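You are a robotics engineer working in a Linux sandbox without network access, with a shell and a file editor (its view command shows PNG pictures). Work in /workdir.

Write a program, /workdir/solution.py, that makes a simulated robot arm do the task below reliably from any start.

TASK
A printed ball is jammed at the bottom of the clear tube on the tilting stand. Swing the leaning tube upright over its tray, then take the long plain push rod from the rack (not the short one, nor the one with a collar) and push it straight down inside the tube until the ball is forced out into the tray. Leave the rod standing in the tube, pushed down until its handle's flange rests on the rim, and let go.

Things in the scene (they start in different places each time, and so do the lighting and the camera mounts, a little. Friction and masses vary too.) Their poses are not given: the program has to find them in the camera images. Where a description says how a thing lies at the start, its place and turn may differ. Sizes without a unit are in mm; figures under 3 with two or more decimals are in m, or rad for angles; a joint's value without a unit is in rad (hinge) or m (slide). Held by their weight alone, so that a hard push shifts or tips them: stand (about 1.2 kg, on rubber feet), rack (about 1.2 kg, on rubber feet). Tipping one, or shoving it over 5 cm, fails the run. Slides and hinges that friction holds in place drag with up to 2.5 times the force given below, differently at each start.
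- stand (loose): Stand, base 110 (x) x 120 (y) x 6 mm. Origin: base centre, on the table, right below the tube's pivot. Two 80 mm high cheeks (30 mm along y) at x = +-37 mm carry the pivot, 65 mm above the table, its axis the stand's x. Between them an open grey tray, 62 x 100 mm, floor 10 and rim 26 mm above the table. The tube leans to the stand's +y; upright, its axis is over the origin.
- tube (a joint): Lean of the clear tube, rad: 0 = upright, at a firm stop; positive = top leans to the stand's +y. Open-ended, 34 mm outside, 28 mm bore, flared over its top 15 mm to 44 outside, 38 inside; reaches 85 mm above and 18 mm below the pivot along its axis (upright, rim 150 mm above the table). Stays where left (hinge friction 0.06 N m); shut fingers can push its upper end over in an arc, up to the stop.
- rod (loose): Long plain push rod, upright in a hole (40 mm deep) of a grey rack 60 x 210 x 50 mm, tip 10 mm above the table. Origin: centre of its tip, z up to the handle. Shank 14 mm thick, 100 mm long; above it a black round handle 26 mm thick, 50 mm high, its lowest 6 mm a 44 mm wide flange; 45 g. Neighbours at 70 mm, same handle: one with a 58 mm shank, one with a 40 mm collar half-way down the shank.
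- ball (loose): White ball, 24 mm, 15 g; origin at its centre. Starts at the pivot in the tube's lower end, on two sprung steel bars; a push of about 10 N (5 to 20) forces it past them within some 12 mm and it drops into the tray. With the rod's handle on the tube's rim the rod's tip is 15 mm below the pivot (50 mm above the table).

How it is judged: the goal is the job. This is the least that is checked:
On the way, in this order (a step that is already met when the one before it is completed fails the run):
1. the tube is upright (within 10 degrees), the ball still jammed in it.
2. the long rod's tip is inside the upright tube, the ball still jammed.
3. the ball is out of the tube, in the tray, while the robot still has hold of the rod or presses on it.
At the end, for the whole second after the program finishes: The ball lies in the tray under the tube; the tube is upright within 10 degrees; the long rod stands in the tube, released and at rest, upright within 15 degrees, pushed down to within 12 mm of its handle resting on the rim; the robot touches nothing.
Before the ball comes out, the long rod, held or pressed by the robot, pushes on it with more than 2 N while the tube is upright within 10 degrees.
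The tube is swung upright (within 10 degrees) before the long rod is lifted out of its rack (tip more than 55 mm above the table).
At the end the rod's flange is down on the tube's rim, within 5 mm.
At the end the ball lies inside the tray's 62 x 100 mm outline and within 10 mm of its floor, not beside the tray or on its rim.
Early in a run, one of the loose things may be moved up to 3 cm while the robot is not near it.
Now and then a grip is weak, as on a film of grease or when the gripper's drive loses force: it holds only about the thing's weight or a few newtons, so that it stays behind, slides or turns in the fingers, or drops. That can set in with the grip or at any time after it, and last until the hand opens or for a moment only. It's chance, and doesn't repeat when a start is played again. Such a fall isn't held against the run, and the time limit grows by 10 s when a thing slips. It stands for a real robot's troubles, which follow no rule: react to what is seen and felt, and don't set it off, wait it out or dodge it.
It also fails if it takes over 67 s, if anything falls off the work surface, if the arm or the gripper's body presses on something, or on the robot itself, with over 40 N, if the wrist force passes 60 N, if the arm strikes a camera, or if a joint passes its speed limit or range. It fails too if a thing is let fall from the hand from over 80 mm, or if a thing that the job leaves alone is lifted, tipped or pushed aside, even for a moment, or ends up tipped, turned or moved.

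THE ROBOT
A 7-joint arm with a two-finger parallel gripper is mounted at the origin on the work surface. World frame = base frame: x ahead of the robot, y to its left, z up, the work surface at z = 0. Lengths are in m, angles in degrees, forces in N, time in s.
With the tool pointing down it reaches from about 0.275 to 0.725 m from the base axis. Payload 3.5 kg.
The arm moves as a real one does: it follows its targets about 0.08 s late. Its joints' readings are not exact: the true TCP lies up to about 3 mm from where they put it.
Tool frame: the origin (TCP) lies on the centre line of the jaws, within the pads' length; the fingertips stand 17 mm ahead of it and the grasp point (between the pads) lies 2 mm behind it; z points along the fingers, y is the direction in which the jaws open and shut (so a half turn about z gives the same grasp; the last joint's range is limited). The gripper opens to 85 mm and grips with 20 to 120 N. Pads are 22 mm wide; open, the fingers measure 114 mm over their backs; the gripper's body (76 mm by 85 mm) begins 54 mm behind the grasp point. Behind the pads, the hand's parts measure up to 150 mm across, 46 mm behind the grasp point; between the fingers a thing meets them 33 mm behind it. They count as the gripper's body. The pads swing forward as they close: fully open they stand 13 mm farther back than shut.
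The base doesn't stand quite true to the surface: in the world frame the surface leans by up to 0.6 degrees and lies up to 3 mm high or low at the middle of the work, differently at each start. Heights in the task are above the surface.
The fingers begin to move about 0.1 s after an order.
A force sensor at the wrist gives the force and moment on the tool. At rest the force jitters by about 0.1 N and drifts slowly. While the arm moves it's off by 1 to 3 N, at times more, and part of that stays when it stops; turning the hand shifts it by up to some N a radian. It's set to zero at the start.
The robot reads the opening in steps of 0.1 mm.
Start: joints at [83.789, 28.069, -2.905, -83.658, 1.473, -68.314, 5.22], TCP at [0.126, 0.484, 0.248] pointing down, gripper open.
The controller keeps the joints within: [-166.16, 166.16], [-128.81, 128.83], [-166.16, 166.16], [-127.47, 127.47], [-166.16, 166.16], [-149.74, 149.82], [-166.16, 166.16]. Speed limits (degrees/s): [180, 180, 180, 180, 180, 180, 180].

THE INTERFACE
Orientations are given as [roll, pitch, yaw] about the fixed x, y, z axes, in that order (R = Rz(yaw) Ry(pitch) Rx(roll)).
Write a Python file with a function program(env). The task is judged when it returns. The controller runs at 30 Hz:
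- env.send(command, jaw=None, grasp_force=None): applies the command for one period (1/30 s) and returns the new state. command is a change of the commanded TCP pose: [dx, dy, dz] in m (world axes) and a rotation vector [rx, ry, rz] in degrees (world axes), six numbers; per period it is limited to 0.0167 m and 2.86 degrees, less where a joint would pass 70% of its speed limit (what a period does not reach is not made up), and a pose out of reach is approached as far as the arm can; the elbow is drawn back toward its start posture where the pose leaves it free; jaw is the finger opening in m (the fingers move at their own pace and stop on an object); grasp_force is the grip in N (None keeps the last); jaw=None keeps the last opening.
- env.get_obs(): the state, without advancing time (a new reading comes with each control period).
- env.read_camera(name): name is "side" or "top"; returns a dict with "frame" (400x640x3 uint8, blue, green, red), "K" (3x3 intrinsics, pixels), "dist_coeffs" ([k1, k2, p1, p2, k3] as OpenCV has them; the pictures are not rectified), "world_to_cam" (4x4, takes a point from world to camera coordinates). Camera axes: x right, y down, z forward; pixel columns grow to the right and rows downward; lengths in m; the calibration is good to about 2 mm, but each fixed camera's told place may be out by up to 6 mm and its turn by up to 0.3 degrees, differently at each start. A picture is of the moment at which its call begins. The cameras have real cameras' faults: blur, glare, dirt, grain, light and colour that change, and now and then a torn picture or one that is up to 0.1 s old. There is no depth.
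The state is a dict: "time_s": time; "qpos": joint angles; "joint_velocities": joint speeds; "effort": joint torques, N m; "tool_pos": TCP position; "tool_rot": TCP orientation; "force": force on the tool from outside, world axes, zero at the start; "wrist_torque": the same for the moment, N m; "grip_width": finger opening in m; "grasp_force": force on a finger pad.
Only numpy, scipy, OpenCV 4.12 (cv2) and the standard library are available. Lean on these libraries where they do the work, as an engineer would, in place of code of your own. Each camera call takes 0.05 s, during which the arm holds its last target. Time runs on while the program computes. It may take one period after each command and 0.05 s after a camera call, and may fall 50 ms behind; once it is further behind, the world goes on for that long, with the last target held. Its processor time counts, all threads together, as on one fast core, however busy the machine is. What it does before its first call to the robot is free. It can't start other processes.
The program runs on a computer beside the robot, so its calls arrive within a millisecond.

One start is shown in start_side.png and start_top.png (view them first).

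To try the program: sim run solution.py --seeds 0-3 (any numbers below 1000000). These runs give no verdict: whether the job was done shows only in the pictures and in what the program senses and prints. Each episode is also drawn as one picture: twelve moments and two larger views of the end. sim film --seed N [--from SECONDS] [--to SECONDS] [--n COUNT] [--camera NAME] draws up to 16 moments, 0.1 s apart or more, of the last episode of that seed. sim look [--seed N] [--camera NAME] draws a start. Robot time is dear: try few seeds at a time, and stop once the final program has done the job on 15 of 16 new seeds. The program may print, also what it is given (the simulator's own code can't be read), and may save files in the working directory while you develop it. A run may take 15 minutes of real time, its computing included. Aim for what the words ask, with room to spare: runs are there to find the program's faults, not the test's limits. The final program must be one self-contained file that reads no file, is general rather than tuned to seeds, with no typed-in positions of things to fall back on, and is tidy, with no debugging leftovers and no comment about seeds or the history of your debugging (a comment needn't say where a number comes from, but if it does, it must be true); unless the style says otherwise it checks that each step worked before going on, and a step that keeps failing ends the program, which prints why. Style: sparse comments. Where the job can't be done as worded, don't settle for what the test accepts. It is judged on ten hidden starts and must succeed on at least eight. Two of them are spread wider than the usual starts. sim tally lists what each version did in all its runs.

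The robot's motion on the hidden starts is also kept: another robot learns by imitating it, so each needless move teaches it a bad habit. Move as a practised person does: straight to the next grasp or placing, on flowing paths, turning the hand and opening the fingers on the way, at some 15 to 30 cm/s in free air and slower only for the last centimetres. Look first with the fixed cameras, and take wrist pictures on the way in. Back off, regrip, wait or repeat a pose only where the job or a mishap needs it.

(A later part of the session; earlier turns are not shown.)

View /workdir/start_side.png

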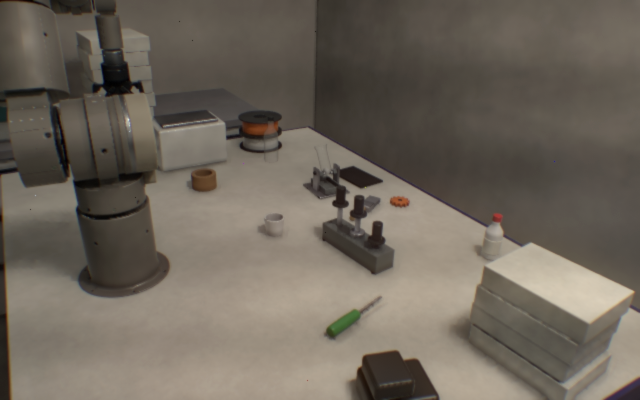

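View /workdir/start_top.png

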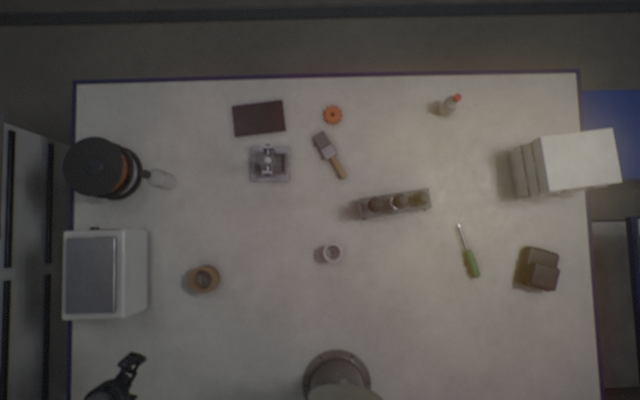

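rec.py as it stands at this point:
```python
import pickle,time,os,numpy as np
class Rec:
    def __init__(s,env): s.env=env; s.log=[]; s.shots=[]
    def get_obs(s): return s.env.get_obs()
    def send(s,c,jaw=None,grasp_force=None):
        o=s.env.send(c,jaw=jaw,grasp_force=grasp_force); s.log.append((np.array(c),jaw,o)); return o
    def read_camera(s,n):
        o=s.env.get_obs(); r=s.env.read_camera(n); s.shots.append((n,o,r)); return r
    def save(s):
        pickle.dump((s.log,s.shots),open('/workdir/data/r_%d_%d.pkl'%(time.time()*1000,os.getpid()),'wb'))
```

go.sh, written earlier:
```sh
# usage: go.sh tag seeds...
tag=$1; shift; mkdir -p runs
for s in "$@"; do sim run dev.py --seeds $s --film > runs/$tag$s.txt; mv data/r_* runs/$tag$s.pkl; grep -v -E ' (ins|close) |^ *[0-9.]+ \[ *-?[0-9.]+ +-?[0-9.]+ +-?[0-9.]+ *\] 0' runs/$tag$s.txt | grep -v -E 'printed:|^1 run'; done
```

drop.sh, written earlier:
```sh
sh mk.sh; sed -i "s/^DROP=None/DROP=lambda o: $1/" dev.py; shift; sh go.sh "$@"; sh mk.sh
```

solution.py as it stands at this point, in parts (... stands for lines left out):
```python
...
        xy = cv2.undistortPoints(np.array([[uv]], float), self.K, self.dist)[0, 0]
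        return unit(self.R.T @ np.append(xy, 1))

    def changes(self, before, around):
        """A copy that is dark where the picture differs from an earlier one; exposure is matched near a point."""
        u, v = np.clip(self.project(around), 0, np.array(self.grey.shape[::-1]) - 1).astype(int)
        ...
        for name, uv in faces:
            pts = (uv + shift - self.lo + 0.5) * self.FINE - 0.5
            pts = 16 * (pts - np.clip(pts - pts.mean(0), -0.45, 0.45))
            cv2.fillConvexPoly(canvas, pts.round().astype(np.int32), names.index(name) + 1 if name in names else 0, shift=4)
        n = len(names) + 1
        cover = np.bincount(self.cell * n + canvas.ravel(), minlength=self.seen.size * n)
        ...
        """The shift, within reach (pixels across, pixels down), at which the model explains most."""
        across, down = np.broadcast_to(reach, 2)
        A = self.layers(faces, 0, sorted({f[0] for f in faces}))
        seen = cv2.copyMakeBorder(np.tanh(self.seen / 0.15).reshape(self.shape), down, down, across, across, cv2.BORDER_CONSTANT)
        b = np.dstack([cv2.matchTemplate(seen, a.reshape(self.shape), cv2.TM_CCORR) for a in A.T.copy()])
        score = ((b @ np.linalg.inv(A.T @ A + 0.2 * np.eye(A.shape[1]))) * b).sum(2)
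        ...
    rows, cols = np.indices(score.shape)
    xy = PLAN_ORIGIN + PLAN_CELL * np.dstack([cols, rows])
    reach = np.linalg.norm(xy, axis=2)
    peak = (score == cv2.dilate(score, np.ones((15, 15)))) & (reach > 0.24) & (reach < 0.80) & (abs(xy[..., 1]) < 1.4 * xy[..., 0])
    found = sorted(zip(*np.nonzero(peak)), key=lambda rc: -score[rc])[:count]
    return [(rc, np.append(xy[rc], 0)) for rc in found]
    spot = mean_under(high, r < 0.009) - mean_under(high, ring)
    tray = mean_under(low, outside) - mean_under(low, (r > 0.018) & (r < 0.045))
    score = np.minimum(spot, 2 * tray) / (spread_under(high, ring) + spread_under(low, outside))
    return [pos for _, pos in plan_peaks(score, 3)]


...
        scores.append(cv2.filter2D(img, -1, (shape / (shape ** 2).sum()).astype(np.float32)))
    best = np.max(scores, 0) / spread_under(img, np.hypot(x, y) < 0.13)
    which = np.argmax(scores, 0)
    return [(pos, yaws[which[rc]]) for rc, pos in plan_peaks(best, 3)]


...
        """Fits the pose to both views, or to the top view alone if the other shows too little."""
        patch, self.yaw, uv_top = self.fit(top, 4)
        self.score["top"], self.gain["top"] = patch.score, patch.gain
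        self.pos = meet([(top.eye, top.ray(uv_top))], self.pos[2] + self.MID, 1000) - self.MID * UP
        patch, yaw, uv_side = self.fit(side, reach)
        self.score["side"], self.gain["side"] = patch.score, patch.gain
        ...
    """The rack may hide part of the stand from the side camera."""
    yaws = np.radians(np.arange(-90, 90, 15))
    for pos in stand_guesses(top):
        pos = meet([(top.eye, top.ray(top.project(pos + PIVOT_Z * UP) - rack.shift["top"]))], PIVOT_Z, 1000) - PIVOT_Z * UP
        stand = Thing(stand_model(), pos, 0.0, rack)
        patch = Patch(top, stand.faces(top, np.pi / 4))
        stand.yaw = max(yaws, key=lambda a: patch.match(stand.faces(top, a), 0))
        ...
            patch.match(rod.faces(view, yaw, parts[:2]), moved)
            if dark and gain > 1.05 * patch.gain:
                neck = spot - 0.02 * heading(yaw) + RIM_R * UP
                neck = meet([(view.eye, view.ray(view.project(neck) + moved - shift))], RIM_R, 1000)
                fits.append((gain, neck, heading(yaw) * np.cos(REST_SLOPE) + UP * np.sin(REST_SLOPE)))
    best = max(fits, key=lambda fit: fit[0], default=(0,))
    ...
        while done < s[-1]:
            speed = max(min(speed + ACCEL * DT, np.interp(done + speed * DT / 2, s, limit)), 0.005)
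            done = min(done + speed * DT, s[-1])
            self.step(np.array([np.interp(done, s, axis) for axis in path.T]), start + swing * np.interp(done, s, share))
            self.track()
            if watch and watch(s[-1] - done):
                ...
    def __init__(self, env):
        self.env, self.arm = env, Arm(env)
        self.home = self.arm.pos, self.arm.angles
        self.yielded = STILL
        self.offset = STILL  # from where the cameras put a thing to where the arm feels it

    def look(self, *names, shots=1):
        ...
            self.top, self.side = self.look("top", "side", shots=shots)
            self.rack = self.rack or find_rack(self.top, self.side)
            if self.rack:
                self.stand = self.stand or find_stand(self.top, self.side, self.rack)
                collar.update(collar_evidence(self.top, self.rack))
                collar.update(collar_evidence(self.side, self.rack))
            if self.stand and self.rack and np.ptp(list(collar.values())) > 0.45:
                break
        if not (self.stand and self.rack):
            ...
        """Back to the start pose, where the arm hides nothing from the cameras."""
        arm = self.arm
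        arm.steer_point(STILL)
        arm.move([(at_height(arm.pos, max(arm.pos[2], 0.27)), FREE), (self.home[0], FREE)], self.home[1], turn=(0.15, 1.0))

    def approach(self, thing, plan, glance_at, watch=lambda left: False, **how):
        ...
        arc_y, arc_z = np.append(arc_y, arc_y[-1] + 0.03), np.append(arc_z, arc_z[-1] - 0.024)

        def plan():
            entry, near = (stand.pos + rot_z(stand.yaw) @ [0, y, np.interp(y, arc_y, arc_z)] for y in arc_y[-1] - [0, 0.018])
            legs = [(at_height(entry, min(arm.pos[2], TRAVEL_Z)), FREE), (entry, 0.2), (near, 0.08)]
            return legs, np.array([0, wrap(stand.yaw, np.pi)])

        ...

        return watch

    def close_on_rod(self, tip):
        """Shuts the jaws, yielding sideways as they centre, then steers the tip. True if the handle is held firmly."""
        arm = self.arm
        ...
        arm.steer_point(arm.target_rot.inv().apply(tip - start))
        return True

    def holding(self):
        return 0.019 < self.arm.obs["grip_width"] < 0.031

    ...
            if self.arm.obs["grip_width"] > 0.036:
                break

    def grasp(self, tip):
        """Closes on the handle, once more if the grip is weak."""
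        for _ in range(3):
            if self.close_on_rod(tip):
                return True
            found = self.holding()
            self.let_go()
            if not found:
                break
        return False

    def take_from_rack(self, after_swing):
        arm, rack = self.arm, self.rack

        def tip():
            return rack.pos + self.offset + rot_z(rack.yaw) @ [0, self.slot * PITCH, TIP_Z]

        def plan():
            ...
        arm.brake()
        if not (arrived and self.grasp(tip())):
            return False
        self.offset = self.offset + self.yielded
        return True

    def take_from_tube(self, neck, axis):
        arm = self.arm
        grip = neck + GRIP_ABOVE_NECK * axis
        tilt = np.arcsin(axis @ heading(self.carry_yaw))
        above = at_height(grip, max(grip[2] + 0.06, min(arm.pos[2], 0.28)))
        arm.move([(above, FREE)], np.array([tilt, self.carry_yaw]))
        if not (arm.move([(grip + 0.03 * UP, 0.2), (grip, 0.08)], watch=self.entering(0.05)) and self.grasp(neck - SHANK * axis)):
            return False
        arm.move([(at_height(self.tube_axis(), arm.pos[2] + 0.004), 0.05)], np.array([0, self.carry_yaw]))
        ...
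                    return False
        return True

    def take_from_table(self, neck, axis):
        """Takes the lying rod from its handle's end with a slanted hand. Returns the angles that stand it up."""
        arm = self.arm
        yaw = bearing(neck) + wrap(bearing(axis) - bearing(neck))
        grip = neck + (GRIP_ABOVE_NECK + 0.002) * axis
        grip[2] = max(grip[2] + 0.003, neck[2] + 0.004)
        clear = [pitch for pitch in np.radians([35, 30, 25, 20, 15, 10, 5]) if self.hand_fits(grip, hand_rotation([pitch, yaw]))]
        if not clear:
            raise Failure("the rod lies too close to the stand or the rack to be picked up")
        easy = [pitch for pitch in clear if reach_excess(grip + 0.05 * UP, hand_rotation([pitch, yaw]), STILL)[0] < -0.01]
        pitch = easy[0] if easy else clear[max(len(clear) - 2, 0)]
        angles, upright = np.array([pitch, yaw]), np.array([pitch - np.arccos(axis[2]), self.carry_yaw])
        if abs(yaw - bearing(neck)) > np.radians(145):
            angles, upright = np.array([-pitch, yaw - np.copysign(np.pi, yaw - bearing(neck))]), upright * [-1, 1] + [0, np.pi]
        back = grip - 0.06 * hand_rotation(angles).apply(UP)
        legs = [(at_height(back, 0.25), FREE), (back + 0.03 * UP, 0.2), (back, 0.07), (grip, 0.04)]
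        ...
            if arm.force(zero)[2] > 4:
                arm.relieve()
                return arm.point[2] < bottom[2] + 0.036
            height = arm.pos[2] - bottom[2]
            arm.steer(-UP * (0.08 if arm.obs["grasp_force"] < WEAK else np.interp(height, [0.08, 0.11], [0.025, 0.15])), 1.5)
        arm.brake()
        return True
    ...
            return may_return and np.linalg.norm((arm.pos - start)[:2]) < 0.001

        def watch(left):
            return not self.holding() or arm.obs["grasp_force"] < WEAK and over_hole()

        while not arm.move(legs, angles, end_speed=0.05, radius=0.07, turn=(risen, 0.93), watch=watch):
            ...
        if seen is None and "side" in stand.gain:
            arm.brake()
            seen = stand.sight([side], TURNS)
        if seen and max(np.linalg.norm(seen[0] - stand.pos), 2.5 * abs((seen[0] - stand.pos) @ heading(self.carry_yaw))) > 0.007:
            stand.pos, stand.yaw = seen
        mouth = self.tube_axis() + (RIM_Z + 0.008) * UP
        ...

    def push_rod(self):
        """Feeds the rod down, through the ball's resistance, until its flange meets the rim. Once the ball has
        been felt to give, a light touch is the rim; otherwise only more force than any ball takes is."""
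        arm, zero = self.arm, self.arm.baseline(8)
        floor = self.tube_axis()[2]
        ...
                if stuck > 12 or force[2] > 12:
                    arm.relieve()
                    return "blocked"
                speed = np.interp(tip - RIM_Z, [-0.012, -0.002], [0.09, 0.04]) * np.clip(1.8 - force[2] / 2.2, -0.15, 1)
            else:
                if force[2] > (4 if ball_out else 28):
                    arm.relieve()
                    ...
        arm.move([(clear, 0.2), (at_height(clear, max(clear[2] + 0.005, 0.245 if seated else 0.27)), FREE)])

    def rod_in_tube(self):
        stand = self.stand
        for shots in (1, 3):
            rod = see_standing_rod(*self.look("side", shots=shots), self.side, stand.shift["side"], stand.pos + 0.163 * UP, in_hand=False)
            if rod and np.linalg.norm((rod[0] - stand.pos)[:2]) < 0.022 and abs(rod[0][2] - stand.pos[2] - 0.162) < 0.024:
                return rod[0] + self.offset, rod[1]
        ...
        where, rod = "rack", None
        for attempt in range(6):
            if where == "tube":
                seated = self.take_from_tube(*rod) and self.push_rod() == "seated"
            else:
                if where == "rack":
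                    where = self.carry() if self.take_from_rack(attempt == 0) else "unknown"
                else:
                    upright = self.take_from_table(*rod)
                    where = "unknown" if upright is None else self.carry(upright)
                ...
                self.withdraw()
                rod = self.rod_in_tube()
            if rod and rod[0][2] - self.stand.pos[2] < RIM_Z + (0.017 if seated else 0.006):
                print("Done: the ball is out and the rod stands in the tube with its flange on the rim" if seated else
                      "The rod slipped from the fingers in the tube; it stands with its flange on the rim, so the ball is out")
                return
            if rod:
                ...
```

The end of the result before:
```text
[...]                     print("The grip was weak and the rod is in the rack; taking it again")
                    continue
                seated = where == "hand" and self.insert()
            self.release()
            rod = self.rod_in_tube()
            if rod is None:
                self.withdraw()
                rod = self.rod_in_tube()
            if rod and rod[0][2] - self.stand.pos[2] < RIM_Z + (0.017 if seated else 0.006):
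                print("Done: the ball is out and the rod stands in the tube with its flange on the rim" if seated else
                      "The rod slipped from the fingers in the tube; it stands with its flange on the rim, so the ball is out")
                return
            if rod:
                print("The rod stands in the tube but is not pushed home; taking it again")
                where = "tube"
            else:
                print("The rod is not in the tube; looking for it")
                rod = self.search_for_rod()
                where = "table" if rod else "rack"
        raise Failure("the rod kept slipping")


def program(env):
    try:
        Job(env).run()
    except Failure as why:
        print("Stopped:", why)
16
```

```bash
cd /workdir; python3 - <<'E'
s=open('solution.py').read()
def rep(a,b):
    global s
    assert a in s,a
    s=s.replace(a,b)
i=s.index("    def close_on_rod");j=s.index("    def holding")
s=s[:i]+'''    def close_jaws(self):
        """Shuts the jaws, yielding sideways as they centre on the handle."""
        arm = self.arm
        arm.jaw, arm.grip = 0.0, GRIP
        arm.hold(4)
        zero, gripped = arm.baseline(2), 0
        for _ in range(24):
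            force = arm.force(zero)
            gripped += arm.obs["grip_width"] < 0.029
            if gripped > 12 or (gripped > 2 and np.linalg.norm(force[:2]) < 1.2):
                break
            arm.step(arm.pos + give_way(force, 0.6) * DT)

'''+s[j:]
i=s.index("    def grasp(");j=s.index("    def take_from_rack")
s=s[:i]+'''    def grasp(self, tip):
        """Closes on the handle, anew if the grip is weak, and makes the rod's tip the steered point."""
        arm = self.arm
        lever = arm.target_rot.inv().apply(tip - arm.pos)
        for _ in range(3):
            self.close_jaws()
            found = self.holding()
            if found and arm.obs["grasp_force"] > WEAK:
                arm.steer_point(lever)
                return True
            self.let_go()
            if not found:
                break
        return False

'''+s[j:]
rep("self.offset = self.offset + self.yielded","self.offset = self.offset + (arm.pos - tip()) * LEVEL")
rep("        self.yielded = STILL\n","")
rep("otherwise only more force than any ball takes is.","otherwise the push goes on past any ball's force.")
rep('''            return not self.holding() or arm.obs["grasp_force"] < WEAK and over_hole()''','''            return not self.holding() or (arm.obs["grasp_force"] < WEAK and over_hole())''')
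rep('''            cv2.fillConvexPoly(canvas, pts.round().astype(np.int32), names.index(name) + 1 if name in names else 0, shift=4)''','''            label = names.index(name) + 1 if name in names else 0
            cv2.fillConvexPoly(canvas, pts.round().astype(np.int32), label, shift=4)''')
rep('''        seen = cv2.copyMakeBorder(np.tanh(self.seen / 0.15).reshape(self.shape), down, down, across, across, cv2.BORDER_CONSTANT)''','''        seen = np.pad(np.tanh(self.seen / 0.15).reshape(self.shape), ((down, down), (across, across)))''')
rep('''    peak = (score == cv2.dilate(score, np.ones((15, 15)))) & (reach > 0.24) & (reach < 0.80) & (abs(xy[..., 1]) < 1.4 * xy[..., 0])''','''    ahead = (reach > 0.24) & (reach < 0.80) & (abs(xy[..., 1]) < 1.7 * xy[..., 0])
    peak = ahead & (score == cv2.dilate(score, np.ones((15, 15))))''')
rep("plan_peaks(score, 3)","plan_peaks(score, 4)");rep("plan_peaks(best, 3)","plan_peaks(best, 4)")
rep('''        if not (arm.move([(grip + 0.03 * UP, 0.2), (grip, 0.08)], watch=self.entering(0.05)) and self.grasp(neck - SHANK * axis)):''','''        arrived = arm.move([(grip + 0.03 * UP, 0.15), (grip, 0.06)], watch=self.entering(0.05))
        if not (arrived and self.grasp(neck - SHANK * axis)):''')
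rep('''        clear = [pitch for pitch in np.radians([35, 30, 25, 20, 15, 10, 5]) if self.hand_fits(grip, hand_rotation([pitch, yaw]))]''','''        clear = [p for p in np.radians([35, 30, 25, 20, 15, 10, 5]) if self.hand_fits(grip, hand_rotation([p, yaw]))]''')
rep('''easy = [pitch for pitch in clear if reach_excess(grip + 0.05 * UP, hand_rotation([pitch, yaw]), STILL)[0] < -0.01]''','''easy = [p for p in clear if reach_excess(grip + 0.05 * UP, hand_rotation([p, yaw]), STILL)[0] < -0.01]''')
rep('''            angles, upright = np.array([-pitch, yaw - np.copysign(np.pi, yaw - bearing(neck))]), upright * [-1, 1] + [0, np.pi]''','''            angles = np.array([-pitch, yaw - np.copysign(np.pi, yaw - bearing(neck))])
            upright = upright * [-1, 1] + [0, np.pi]''')
rep('''            height = arm.pos[2] - bottom[2]
            arm.steer(-UP * (0.08 if arm.obs["grasp_force"] < WEAK else np.interp(height, [0.08, 0.11], [0.025, 0.15])), 1.5)''','''            speed = np.interp(arm.pos[2] - bottom[2], [0.08, 0.11], [0.025, 0.15])
            arm.steer(-UP * (max(speed, 0.06) if arm.obs["grasp_force"] < WEAK else speed), 1.5)''')
rep('''        if seen and max(np.linalg.norm(seen[0] - stand.pos), 2.5 * abs((seen[0] - stand.pos) @ heading(self.carry_yaw))) > 0.007:''','''        moved = seen[0] - stand.pos if seen else STILL
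        if np.linalg.norm(moved) > 0.007 or abs(moved @ heading(self.carry_yaw)) > 0.003:''')
rep('''                speed = np.interp(tip - RIM_Z, [-0.012, -0.002], [0.09, 0.04]) * np.clip(1.8 - force[2] / 2.2, -0.15, 1)''','''                speed = np.interp(tip - RIM_Z, [-0.012, -0.002], [0.09, 0.04])
                speed *= np.clip(1.8 - force[2] / 2.2, -0.15, 1)''')
rep('''        stand = self.stand
        for shots in (1, 3):
            rod = see_standing_rod(*self.look("side", shots=shots), self.side, stand.shift["side"], stand.pos + 0.163 * UP, in_hand=False)
            if rod and np.linalg.norm((rod[0] - stand.pos)[:2]) < 0.022 and abs(rod[0][2] - stand.pos[2] - 0.162) < 0.024:''','''        neck = self.stand.pos + (RIM_Z + 0.013) * UP
        for shots in (1, 3):
            side, = self.look("side", shots=shots)
            rod = see_standing_rod(side, self.side, self.stand.shift["side"], neck, in_hand=False)
            if rod and np.linalg.norm((rod[0] - neck)[:2]) < RIM_R and abs(rod[0][2] - neck[2]) < 0.024:''')
rep('''                print("Done: the ball is out and the rod stands in the tube with its flange on the rim" if seated else
                      "The rod slipped from the fingers in the tube; it stands with its flange on the rim, so the ball is out")''','''                print("Done: the rod is pushed home, with its flange on the rim" if seated else
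                      "The rod slipped from the fingers in the tube and went home by itself")''')
rep('''        pos = meet([(top.eye, top.ray(top.project(pos + PIVOT_Z * UP) - rack.shift["top"]))], PIVOT_Z, 1000) - PIVOT_Z * UP
        stand = Thing(stand_model(), pos, 0.0, rack)''','''        ball = top.point_at(top.project(pos + PIVOT_Z * UP) - rack.shift["top"], PIVOT_Z)
        stand = Thing(stand_model(), ball * LEVEL, 0.0, rack)''')
rep("meet([(top.eye, top.ray(uv_top))], self.pos[2] + self.MID, 1000)","top.point_at(uv_top, self.pos[2] + self.MID)")
rep("meet([(view.eye, view.ray(view.project(neck) + moved - shift))], RIM_R, 1000)","view.point_at(view.project(neck) + moved - shift, RIM_R)")
rep('''    def changes(''','''    def point_at(self, uv, z):
        ray = self.ray(uv)
        return self.eye + ray * (z - self.eye[2]) / ray[2]

    def changes(''')
rep('''            self.step(np.array([np.interp(done, s, axis) for axis in path.T]), start + swing * np.interp(done, s, share))''','''            point = np.array([np.interp(done, s, axis) for axis in path.T])
            self.step(point, start + swing * np.interp(done, s, share))''')
rep('''            entry, near = (stand.pos + rot_z(stand.yaw) @ [0, y, np.interp(y, arc_y, arc_z)] for y in arc_y[-1] - [0, 0.018])''','''            entry, near = (stand.pos + rot_z(stand.yaw) @ [0, y, np.interp(y, arc_y, arc_z)]
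                           for y in (arc_y[-1], arc_y[-1] - 0.018))''')
rep('''        arm.move([(at_height(arm.pos, max(arm.pos[2], 0.27)), FREE), (self.home[0], FREE)], self.home[1], turn=(0.15, 1.0))''','''        pos, angles = self.home
        arm.move([(at_height(arm.pos, max(arm.pos[2], 0.27)), FREE), (pos, FREE)], angles, turn=(0.15, 1.0))''')
open('solution.py','w').write(s)
E
awk 'length>120{print FILENAME":"NR": "$0}' solution.py; python3 -m pyflakes solution.py 2>&1 | head
cat > mk.sh <<'E'
cat solution.py - > dev.py <<'F'

import sys; sys.path.insert(0,'/workdir')
from rec import Rec
_program=program
DROP=None
SHOVE=None
def _wrap(name):
    f=getattr(Job,name)
    def g(self,*a,**k):
        r=f(self,*a,**k)
        if name=='survey' and SHOVE: t=getattr(self,SHOVE[0]); t.pos=t.pos+np.array(SHOVE[1]); t.yaw+=SHOVE[2]
        print('%.1f'%self.arm.obs['time_s'],name,r if isinstance(r,(str,bool)) else '',(self.stand.pos*1e3).round(),(self.rack.pos*1e3).round(),(self.offset*1e3).round(1)); return r
    setattr(Job,name,g)
for n in('survey','push_tube','take_from_rack','take_from_tube','take_from_table','push_rod','withdraw'):_wrap(n)
def program(env):
    env=Rec(env,DROP)
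    try: _program(env)
    finally: env.save()
F
E
sh drop.sh "o['tool_pos'][1]>0 and o['tool_pos'][2]<.222" g 29 | grep -v drawn
sh drop.sh "o['tool_pos'][2]>.30" g 31 | grep -v drawn
sh mk.sh; sed -i "s/^SHOVE=None/SHOVE=('rack',[-.028,.01,0],-.12)/" dev.py; sh go.sh g 34 | grep -v drawn; sh mk.sh; sed -n 325,700p solution.py
```

```text
seed 29: ran (13.82 s, 0.22 s of it while the program computed)
  peaks (forces smoothed over 0.04 s; joint_speed as a share of its limit): {'wrist_N': 4.45, 'joint_speed': 0.25}
    0.0 survey  [476. 185.  -1.] [ 395. -250.    0.] [0. 0. 0.]
    3.8 push_tube upright [476. 185.  -1.] [ 395. -250.    0.] [0.  6.5 0. ]
    7.3 take_from_rack True [476. 185.  -1.] [ 395. -250.    0.] [-1.1  6.5  0. ]
    FORCED DROP 11.4 [0.471 0.195 0.219]
    11.6 push_rod dropped [476. 185.  -1.] [ 395. -250.    0.] [-1.1  6.5  0. ]
    The rod slipped from the fingers in the tube and went home by itself
seed 31: ran (28.57 s, 0.71 s of it while the program computed)
  peaks (forces smoothed over 0.04 s; joint_speed as a share of its limit): {'wrist_N': 21.71, 'joint_speed': 0.71}
    0.0 survey  [652.  89.  -1.] [ 546. -192.   -1.] [0. 0. 0.]
    5.2 push_tube upright [652.  89.  -1.] [ 546. -192.   -1.] [-1.2 -2.3 -0. ]
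    8.0 take_from_rack True [652.  89.  -1.] [ 546. -192.   -1.] [-1.7 -2.6  0. ]
    The grip was weak and the rod is in the rack; taking it again
    9.1 take_from_rack True [652.  89.  -1.] [ 546. -192.   -1.] [-1.8 -2.8  0. ]
    FORCED DROP 10.0 [ 0.514 -0.128  0.307]
    14.3 withdraw  [652.  89.  -1.] [ 546. -192.   -1.] [-1.8 -2.8  0. ]
    The rod is not in the tube; looking for it
    21.0 take_from_table  [652.  89.  -1.] [ 546. -192.   -1.] [-1.8 -2.8  0. ]
    26.3 push_rod seated [652.  89.  -1.] [ 546. -192.   -1.] [-1.8 -2.8  0. ]
    Done: the rod is pushed home, with its flange on the rim
seed 34: ran (15.57 s, 0.53 s of it while the program computed)
  peaks (forces smoothed over 0.04 s; joint_speed as a share of its limit): {'wrist_N': 20.85, 'joint_speed': 0.23}
    0.0 survey  [385. 239.   0.] [ 507. -173.   -0.] [0. 0. 0.]
    3.3 push_tube upright [385. 239.   0.] [ 507. -173.   -0.] [-1.8  8.   0. ]
    7.7 take_from_rack True [385. 239.   0.] [ 535. -184.   -0.] [-1.9  8.   0. ]
    13.3 push_rod seated [385. 239.   0.] [ 535. -184.   -0.] [-1.9  8.   0. ]
    Done: the rod is pushed home, with its flange on the rim

    def fit(self, view, reach, turn=0.0):
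        """Returns the fitted patch, the yaw and the pixel of the thing's middle, less the known shift."""
        faces = self.faces(view, self.yaw + turn)
        patch = Patch(view, faces, 7 + reach, self.screen.faces(view) if self.screen else ())
        yaw, moved = patch.refine(lambda a: self.faces(view, a), self.yaw + turn, patch.slide(faces, reach))
        return patch, yaw, view.project(self.pos + self.MID * UP) + moved

    def settle(self, top, side, reach):
        """Fits the pose to both views, or to the top view alone if the other shows too little."""
        patch, self.yaw, uv_top = self.fit(top, 4)
        self.score["top"], self.gain["top"] = patch.score, patch.gain
        self.pos = top.point_at(uv_top, self.pos[2] + self.MID) - self.MID * UP
        patch, yaw, uv_side = self.fit(side, reach)
        self.score["side"], self.gain["side"] = patch.score, patch.gain
        if patch.score > 0.1 and patch.gain > 250:
            self.yaw = np.average([self.yaw, yaw], weights=list(self.gain.values()))
            pixels = [(top, uv_top + self.shift["top"]), (side, uv_side + self.shift["side"])]
            self.pos = meet([(view.eye, view.ray(uv)) for view, uv in pixels], self.MID) - self.MID * UP
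            self.shift = {view.name: uv - view.project(self.pos + self.MID * UP) for view, uv in pixels}
        else:
            del self.gain["side"]

    def sight(self, views, turns=(0.0,)):
        """Its place and yaw now, from those views that show it well; None if none does."""
        rays, yaws = [], []
        for view in (view for view in views if view.name in self.gain):
            patch, yaw, uv = max((self.fit(view, 14, turn) for turn in turns), key=lambda fit: fit[0].gain)
            if patch.gain > 0.45 * self.gain[view.name]:
                rays.append((view.eye, view.ray(uv)))
                yaws.append(yaw)
        if not rays:
            return None
        return meet(rays, self.pos[2] + self.MID, 1000) - self.MID * UP, np.mean(yaws)


def tube_edges(view, stand, lean):
    """How clearly the clear tube's two outlines show as dark lines at this lean, up to 1."""
    axis = rot_z(stand.yaw) @ [0, np.sin(lean), np.cos(lean)]
    along = np.linspace(0.028, TUBE_LEN, 20)
    centre = stand.pos + PIVOT_Z * UP + along[:, None] * axis
    sight = centre[10] - view.eye
    radius = np.interp(along, [0.070, TUBE_LEN], [0.0165, 0.0215]) \
        + np.array([[-1.7], [0], [1.7]]) * np.linalg.norm(sight) / view.K[0, 0]
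    points = centre + np.vstack([radius, -radius])[..., None] * unit(np.cross(axis, sight))
    uv = (view.project(points) + stand.shift[view.name]).astype(np.float32)
    grey = np.log(np.maximum(cv2.remap(view.grey, uv, None, cv2.INTER_CUBIC), 0) + 5).reshape(2, 3, -1)
    return float(np.tanh(((grey[:, 0] + grey[:, 2]) / 2 - grey[:, 1]) / 0.04).mean())


def find_stand(top, side, rack):
    """The rack may hide part of the stand from the side camera."""
    yaws = np.radians(np.arange(-90, 90, 15))
    for pos in stand_guesses(top):
        ball = top.point_at(top.project(pos + PIVOT_Z * UP) - rack.shift["top"], PIVOT_Z)
        stand = Thing(stand_model(), ball * LEVEL, 0.0, rack)
        patch = Patch(top, stand.faces(top, np.pi / 4))
        stand.yaw = max(yaws, key=lambda a: patch.match(stand.faces(top, a), 0))
        stand.settle(top, side, 3)
        if stand.score["top"] > 0.12 and sum(stand.score.values()) > 0.3:
            # The stand looks the same after a half turn; only the tube's lean tells its +y. Where the tube
            # leans along the line of sight that hardly shows, and the side to the robot's left is tried first.
            leans = np.radians(np.arange(22, 49, 2))
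            edges, others = (np.array([tube_edges(side, stand, s * a) for a in leans]) for s in (1, -1))
            shows = abs(heading(stand.yaw) @ unit(stand.pos - side.eye))
            if (edges.max() - others.max()) * shows + 0.4 * np.cos(stand.yaw) < 0:
                stand.yaw, edges = wrap(stand.yaw + np.pi), others
            seen = leans[edges > edges.max() - 0.1].mean()
            stand.lean = leans.mean() + 0.65 * (edges.max() > 0.6) * (seen - leans.mean())
            return stand
    return None


def collar_evidence(view, rack):
    """For each tall rod, how strongly a bright collar with its shadow shows at its foot."""
    tall = [s for s in SLOTS if s != rack.short]
    faces = rack.faces(view, parts=rack_model(rack.short, tall))
    patch = Patch(view, faces, 10)
    names = sorted({f[0] for f in faces})
    A = patch.layers(faces, 0, names)
    marks = []
    for slot in tall:
        cols = [names.index(n) for n in (f"collar{slot}z", f"collar{slot}", f"shade{slot}z")]
        marks.append(A[:, cols] @ ([0.4, 0.3, 0] if view.name == "top" else [0.1, 0.2, -0.15]))
        A[:, names.index("rackz")] += A[:, cols].sum(1)
        A[:, cols] = 0
    A = np.column_stack([A, *marks])
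    cov = np.linalg.inv(A.T @ A + 0.02 * np.eye(A.shape[1]))
    strength = (cov @ (A.T @ patch.seen) / np.sqrt(np.diag(cov)))[-2:]
    return dict(zip(tall, strength))


def find_rack(top, side):
    for pos, yaw in rack_guesses(top):
        rack = Thing(rack_model(None), pos, yaw)
        rack.settle(top, side, 8)
        scores = dict.fromkeys(SLOTS, 0.0)
        for view in (top, side):
            patch = Patch(view, rack.faces(view), 12)
            for slot in SLOTS:
                scores[slot] += patch.match(rack.faces(view, parts=rack_model(slot)), 0)
        rack.short = max(scores, key=scores.get)
        rack.parts = rack_model(rack.short)
        rack.settle(top, side, 8)
        if min(rack.score.values()) > 0.1 and sum(rack.score.values()) > 0.36:
            return rack
    return None


def rod_frame(axis):
    x = unit(np.cross(axis, [0.3, 0.9, 0.1]))
    return np.column_stack([x, np.cross(axis, x), axis])


def see_standing_rod(side, before, shift, neck, in_hand):
    """Fits a roughly upright rod near the given place of its flange, in the plane that faces the camera.
    Returns the flange's place and the rod's axis, or None."""
    view = side.changes(before, neck)
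    sight = neck - view.eye
    right = unit(np.cross(sight, UP))
    parts = [part for part in rod_model() if part[0] != "handle"] if in_hand else rod_model(0.06)
    tilts, reach = ((-0.3, -0.15, 0, 0.15, 0.3), (7, 7)) if in_hand else ((-0.12, 0, 0.12), (4, 5))

    def axis(tilt):
        return UP * np.cos(tilt) + right * np.sin(tilt)

    def draw(tilt):
        return [("shank" if "shank" in name else "handle", uv + shift)
                for name, uv in polygons(view, parts, neck, rod_frame(axis(tilt)))]

    patch = Patch(view, draw(0), 14)
    starts = [(tilt, patch.slide(draw(tilt), reach)) for tilt in tilts]
    tilt, moved = patch.refine(draw, *max(starts, key=lambda s: patch.match(draw(s[0]), s[1]) * (1 - abs(s[0]))))
    if patch.score < 0.03 or patch.tone[patch.names.index("shank" if in_hand else "handle")] > -0.18:
        return None
    ray = view.ray(view.project(neck) + moved)
    return view.eye + ray * (sight[:2] @ sight[:2]) / (ray[:2] @ sight[:2]), axis(tilt)


def find_lying_rod(top, before, shift):
    """Looks for the rod where the table has turned dark. Returns its flange's place and its axis, or None."""
    view = copy.copy(top)
    view.grey = 100 * (top.grey + 5) / (cv2.GaussianBlur(before.grey, (3, 3), 0.6) + 5)
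    lay = Rotation.from_euler("y", np.pi / 2 - REST_SLOPE).as_matrix()
    parts = rod_model() + [disc("glint", 0, 0, -SHANK, 0, 0.005, 2)]
    parts = [(*part[:3], part[3] @ lay.T + [-0.02, 0, RIM_R]) for part in parts]
    plan, r = view.plan(0.025), np.hypot(*plan_grid(16, 0))
    fits = []
    for _, spot in plan_peaks(mean_under(plan, (r > 0.045) & (r < 0.064)) - mean_under(plan, r < 0.015), 4):
        rod = Thing(parts, spot, 0.0)
        patch = Patch(view, [("", view.project(spot + RING * 0.13))], 0)
        for yaw in sorted(np.arange(36) * np.pi / 18, key=lambda a: -patch.match(rod.faces(view, a), 0))[:5]:
            yaw, moved = patch.refine(lambda a: rod.faces(view, a), yaw, patch.slide(rod.faces(view, yaw), 3), 6)
            gain, dark = patch.gain, patch.tone[patch.names.index("handle")] < -0.25
            patch.match(rod.faces(view, yaw, parts[:2]), moved)
            if dark and gain > 1.05 * patch.gain:
                neck = spot - 0.02 * heading(yaw) + RIM_R * UP
                neck = view.point_at(view.project(neck) + moved - shift, RIM_R)
                fits.append((gain, neck, heading(yaw) * np.cos(REST_SLOPE) + UP * np.sin(REST_SLOPE)))
    best = max(fits, key=lambda fit: fit[0], default=(0,))
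    return best[1:] if best[0] > 120 else None


# ---------------------------------------------------------------- motion

DT, LAG, ACCEL, FREE, TURN_RATE = 1 / 30, 0.075, 0.7, 0.28, np.radians(70)
SHOULDER_Z, WRIST_TO_TCP, SENSOR_TO_TCP, EASY_SPAN = 0.345, 0.344, 0.22, 0.728
STILL = np.zeros(3)


class Failure(Exception):
    pass


def hand_rotation(angles):
    """Fingers down, then pitched about the jaws' axis and yawed."""
    return Rotation.from_euler("xyz", [np.pi, *angles])


def capped(v, most):
    return v * min(1, most / (np.linalg.norm(v) + 1e-12))


def reach_excess(point, rot, lever):
    """How far the wrist would lie beyond an easy reach, with its place."""
    wrist = point - rot.apply(lever + WRIST_TO_TCP * UP)
    return np.hypot(*wrist[:2]) - np.sqrt(max(EASY_SPAN ** 2 - (wrist[2] - SHOULDER_Z) ** 2, 0)), wrist


def rounded_path(points, speeds, radius):
    """Close samples along a polyline with rounded corners, and the speed allowed at each."""
    samples, limits = [points[0]], [speeds[0]]
    for i in range(1, len(points)):
        a, b = points[i - 1], points[i]
        c = points[i + 1] if i + 1 < len(points) else b
        first, second = np.linalg.norm(b - a), np.linalg.norm(c - b)
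        enter = b + (a - b) * min(radius / (first + 1e-9), 0.5 if i > 1 else 0.9) * (second > 0)
        leave = b + (c - b) * min(radius / (second + 1e-9), 0.5 if i + 2 < len(points) else 0.9)
        n = int(np.linalg.norm(enter - samples[-1]) / 0.002) + 1
        samples += list(np.linspace(samples[-1], enter, n + 1)[1:])
        limits += [speeds[i - 1]] * n
        if second > 0:
            u = np.linspace(0, 1, int(np.linalg.norm(leave - enter) / 0.002) + 3)[1:, None]
            samples += list((1 - u) ** 2 * enter + 2 * u * (1 - u) * b + u ** 2 * leave)
            limits += list(speeds[i - 1] + u[:, 0] * (speeds[i] - speeds[i - 1]))
    samples, limits = np.array(samples), np.array(limits)
    keep = np.append(True, np.linalg.norm(np.diff(samples, axis=0), axis=1) > 1e-6)
    return samples[keep], limits[keep]


class Arm:
    """Steers one point of the hand (the TCP, or the tip of the held rod) and the hand's pitch and yaw.
    Near the end of its reach the hand leans about that point, so the elbow stays bent."""

    def __init__(self, env):
        self.env, self.obs = env, env.get_obs()
        self.pos, self.angles = self.obs["tool_pos"].copy(), np.array([0, np.radians(self.obs["tool_rot"][2])])
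        self.lever, self.lean, self.velocity = STILL, STILL, STILL
        self.jaw = self.grip = None
        self.target, self.target_rot = self.pos.copy(), self.rot
        self.sent = deque([(self.obs["time_s"], STILL, STILL)], maxlen=4)
        self.loads = deque(maxlen=30)
        self.loads.append(np.append(self.obs["force"], self.obs["wrist_torque"]))

    @property
    def rot(self):
        return Rotation.from_euler("xyz", self.obs["tool_rot"], degrees=True)

    @property
    def point(self):
        return self.obs["tool_pos"] + self.rot.apply(self.lever)

    def steer_point(self, lever):
        """Makes another point of the hand, given in the tool frame, the steered one."""
        self.pos = self.pos + self.target_rot.apply(lever - self.lever)
        self.lever = lever

    def baseline(self, samples):
        return np.median(list(self.loads)[-samples:], axis=0)

    def force(self, zero):
        """The force on the steered point. Its level part comes from the moment, which is far less noisy."""
        _, _, fz, mx, my, _ = self.loads[-1] - zero
        x, y, z = self.rot.apply(self.lever + SENSOR_TO_TCP * UP)
        return np.array([(my + x * fz) / z, (y * fz - mx) / z, fz])

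    def step(self, pos=None, angles=None):
        pos = self.pos if pos is None else pos
        self.pos, self.velocity = pos, (pos - self.pos) / DT
        self.angles = self.angles if angles is None else angles
        rot = hand_rotation(self.angles)
        excess, wrist = reach_excess(pos, rot, self.lever)
        lean = 0.008 * np.logaddexp(0, excess / 0.008) / max(wrist[2] - pos[2], 0.25)
        self.lean = self.lean + capped(lean * unit(np.cross(wrist, UP)) - self.lean, 0.5 * DT)
        rot = Rotation.from_rotvec(self.lean) * rot
        shift = capped(pos - rot.apply(self.lever) - self.target, 0.016)
        turn = capped((rot * self.target_rot.inv()).as_rotvec(), 0.049)
        self.obs = self.env.send(np.append(shift, np.degrees(turn)), jaw=self.jaw, grasp_force=self.grip)
        self.target, self.target_rot = self.target + shift, Rotation.from_rotvec(turn) * self.target_rot
        self.sent.append((self.obs["time_s"], shift, turn))
        self.loads.append(np.append(self.obs["force"], self.obs["wrist_torque"]))

    def track(self):
        """Orders are relative, and the controller may cut them: in free air, pulls the reckoned target
        toward what the arm's reading and its lag imply."""
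        pending = [(np.clip((t + LAG - self.obs["time_s"]) / DT, 0, 1), shift, turn) for t, shift, turn in self.sent]
        miss = self.obs["tool_pos"] + sum(k * shift for k, shift, _ in pending) - self.target
        twist = (self.rot * self.target_rot.inv()).as_rotvec() + sum(k * turn for k, _, turn in pending)
        self.target = self.target + 0.03 * miss + 0.2 * (miss - capped(miss, 0.005))
        self.target_rot = Rotation.from_rotvec(0.03 * twist + 0.2 * (twist - capped(twist, 0.03))) * self.target_rot

    def steer(self, velocity, accel=ACCEL):
        self.step(self.pos + (self.velocity + capped(velocity - self.velocity, accel * DT)) * DT)

    def brake(self):
        while np.linalg.norm(self.velocity) > 1e-6:
            self.steer(STILL, 1.5)

    def relieve(self):
        """Stops dead and takes the load off whatever the steered point has met below it."""
        self.step(at_height(self.pos, self.point[2] + 0.0006))
        self.velocity = STILL

    def hold(self, ticks):
        for _ in range(ticks):
            self.step()

    def move(self, legs, angles=None, end_speed=0.0, radius=0.06, turn=(0.0, 0.85), watch=None):
        """Flows through legs of (point, speed), turning over the given share of the way. watch(distance left)
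        is called each period; the move ends early, returning False, when it gives True."""
        path, limit = rounded_path([self.pos] + [p for p, _ in legs], [v for _, v in legs], radius)
        if len(path) < 2:
            return True
        ds = np.linalg.norm(np.diff(path, axis=0), axis=1)
        s = np.append(0, np.cumsum(ds))
        bend = np.linalg.norm(np.diff(np.diff(path, axis=0) / ds[:, None], axis=0), axis=1) * 2 / (ds[1:] + ds[:-1])
        limit[1:-1] = np.minimum(limit[1:-1], np.sqrt(1.5 * ACCEL / (bend + 1e-6)))
        start = self.angles
        swing = np.zeros(2) if angles is None else angles - start
        share = np.clip((s / s[-1] - turn[0]) / (turn[1] - turn[0]), 0, 1)
        share = share * share * (3 - 2 * share)
        limit = np.minimum(limit, TURN_RATE / (np.gradient(share, s) * np.linalg.norm(swing) + 1e-6))
        limit[-1] = end_speed
        for i in range(len(ds) - 1, -1, -1):
            limit[i] = min(limit[i], np.sqrt(limit[i + 1] ** 2 + 2 * ACCEL * ds[i]))
        done, speed = 0.0, np.linalg.norm(self.velocity)
        while done < s[-1]:
            speed = max(min(speed + ACCEL * DT, np.interp(done + speed * DT / 2, s, limit)), 0.005)
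            done = min(done + speed * DT, s[-1])
            point = np.array([np.interp(done, s, axis) for axis in path.T])
            self.step(point, start + swing * np.interp(done, s, share))
            self.track()
            if watch and watch(s[-1] - done):
                return False
        self.velocity = unit(path[-1] - path[-2]) * end_speed
        return True


def give_way(force, deadband, gain=0.004):
    """A level velocity that yields to the part of a force beyond the deadband."""
    level = force * LEVEL
    return capped((level - capped(level, deadband)) * gain, 0.025)


def at_height(point, z):
    return np.append(point[:2], z)


# ---------------------------------------------------------------- the job

FINGER_BACK = 0.009  # from the TCP to the back of a shut finger
GRIP_ABOVE_NECK = 0.029  # the fingertips end just above the flange, which backs the push if the grip slides
OPEN, GRIP, WEAK = 0.056, 60, 20
TRAVEL_Z, CARRY_Z, HOVER_Z = 0.215, 0.205, 0.180
SEATED_Z = RIM_Z - SHANK
# Fingers, linkage and body, as boxes in the tool frame with some room: half x, half y, front z, rear z.
HAND = ((0.015, 0.040, 0.020, -0.02), (0.024, 0.074, -0.02, -0.11), (0.044, 0.048, -0.05, -0.30))


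class Job:
    def __init__(self, env):
        self.env, self.arm = env, Arm(env)
        self.home = self.arm.pos, self.arm.angles
        self.offset = STILL  # from where the cameras put a thing to where the arm feels it

    def look(self, *names, shots=1):
        return [View(name, [self.env.read_camera(name) for _ in range(shots)]) for name in names]

    def survey(self):
        self.stand = self.rack = None
        collar = Counter()
        for shots in (1, 3, 3):
            self.top, self.side = self.look("top", "side", shots=shots)
            self.rack = self.rack or find_rack(self.top, self.side)
            if self.rack:
                self.stand = self.stand or find_stand(self.top, self.side, self.rack)
                collar.update(collar_evidence(self.top, self.rack))
                collar.update(collar_evidence(self.side, self.rack))
            if self.stand and self.rack and np.ptp(list(collar.values())) > 0.45:
                break
        if not (self.stand and self.rack):
            raise Failure("the stand and the rack were not both found")
        self.slot = min(collar, key=collar.get)
        # With the jaws along the side camera's line of sight, it sees any slide or turn of the rod between them.
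        self.carry_yaw = bearing(self.stand.pos - self.side.eye) - np.pi / 2

    def withdraw(self):
        """Back to the start pose, where the arm hides nothing from the cameras."""
        arm = self.arm
        arm.steer_point(STILL)
        pos, angles = self.home
        arm.move([(at_height(arm.pos, max(arm.pos[2], 0.27)), FREE), (pos, FREE)], angles, turn=(0.15, 1.0))

    def approach(self, thing, plan, glance_at, watch=lambda left: False, **how):
        """Follows plan(), glancing at the thing on the way in and aiming anew if it has been moved."""
        arm, glanced, moved = self.arm, False, False
```

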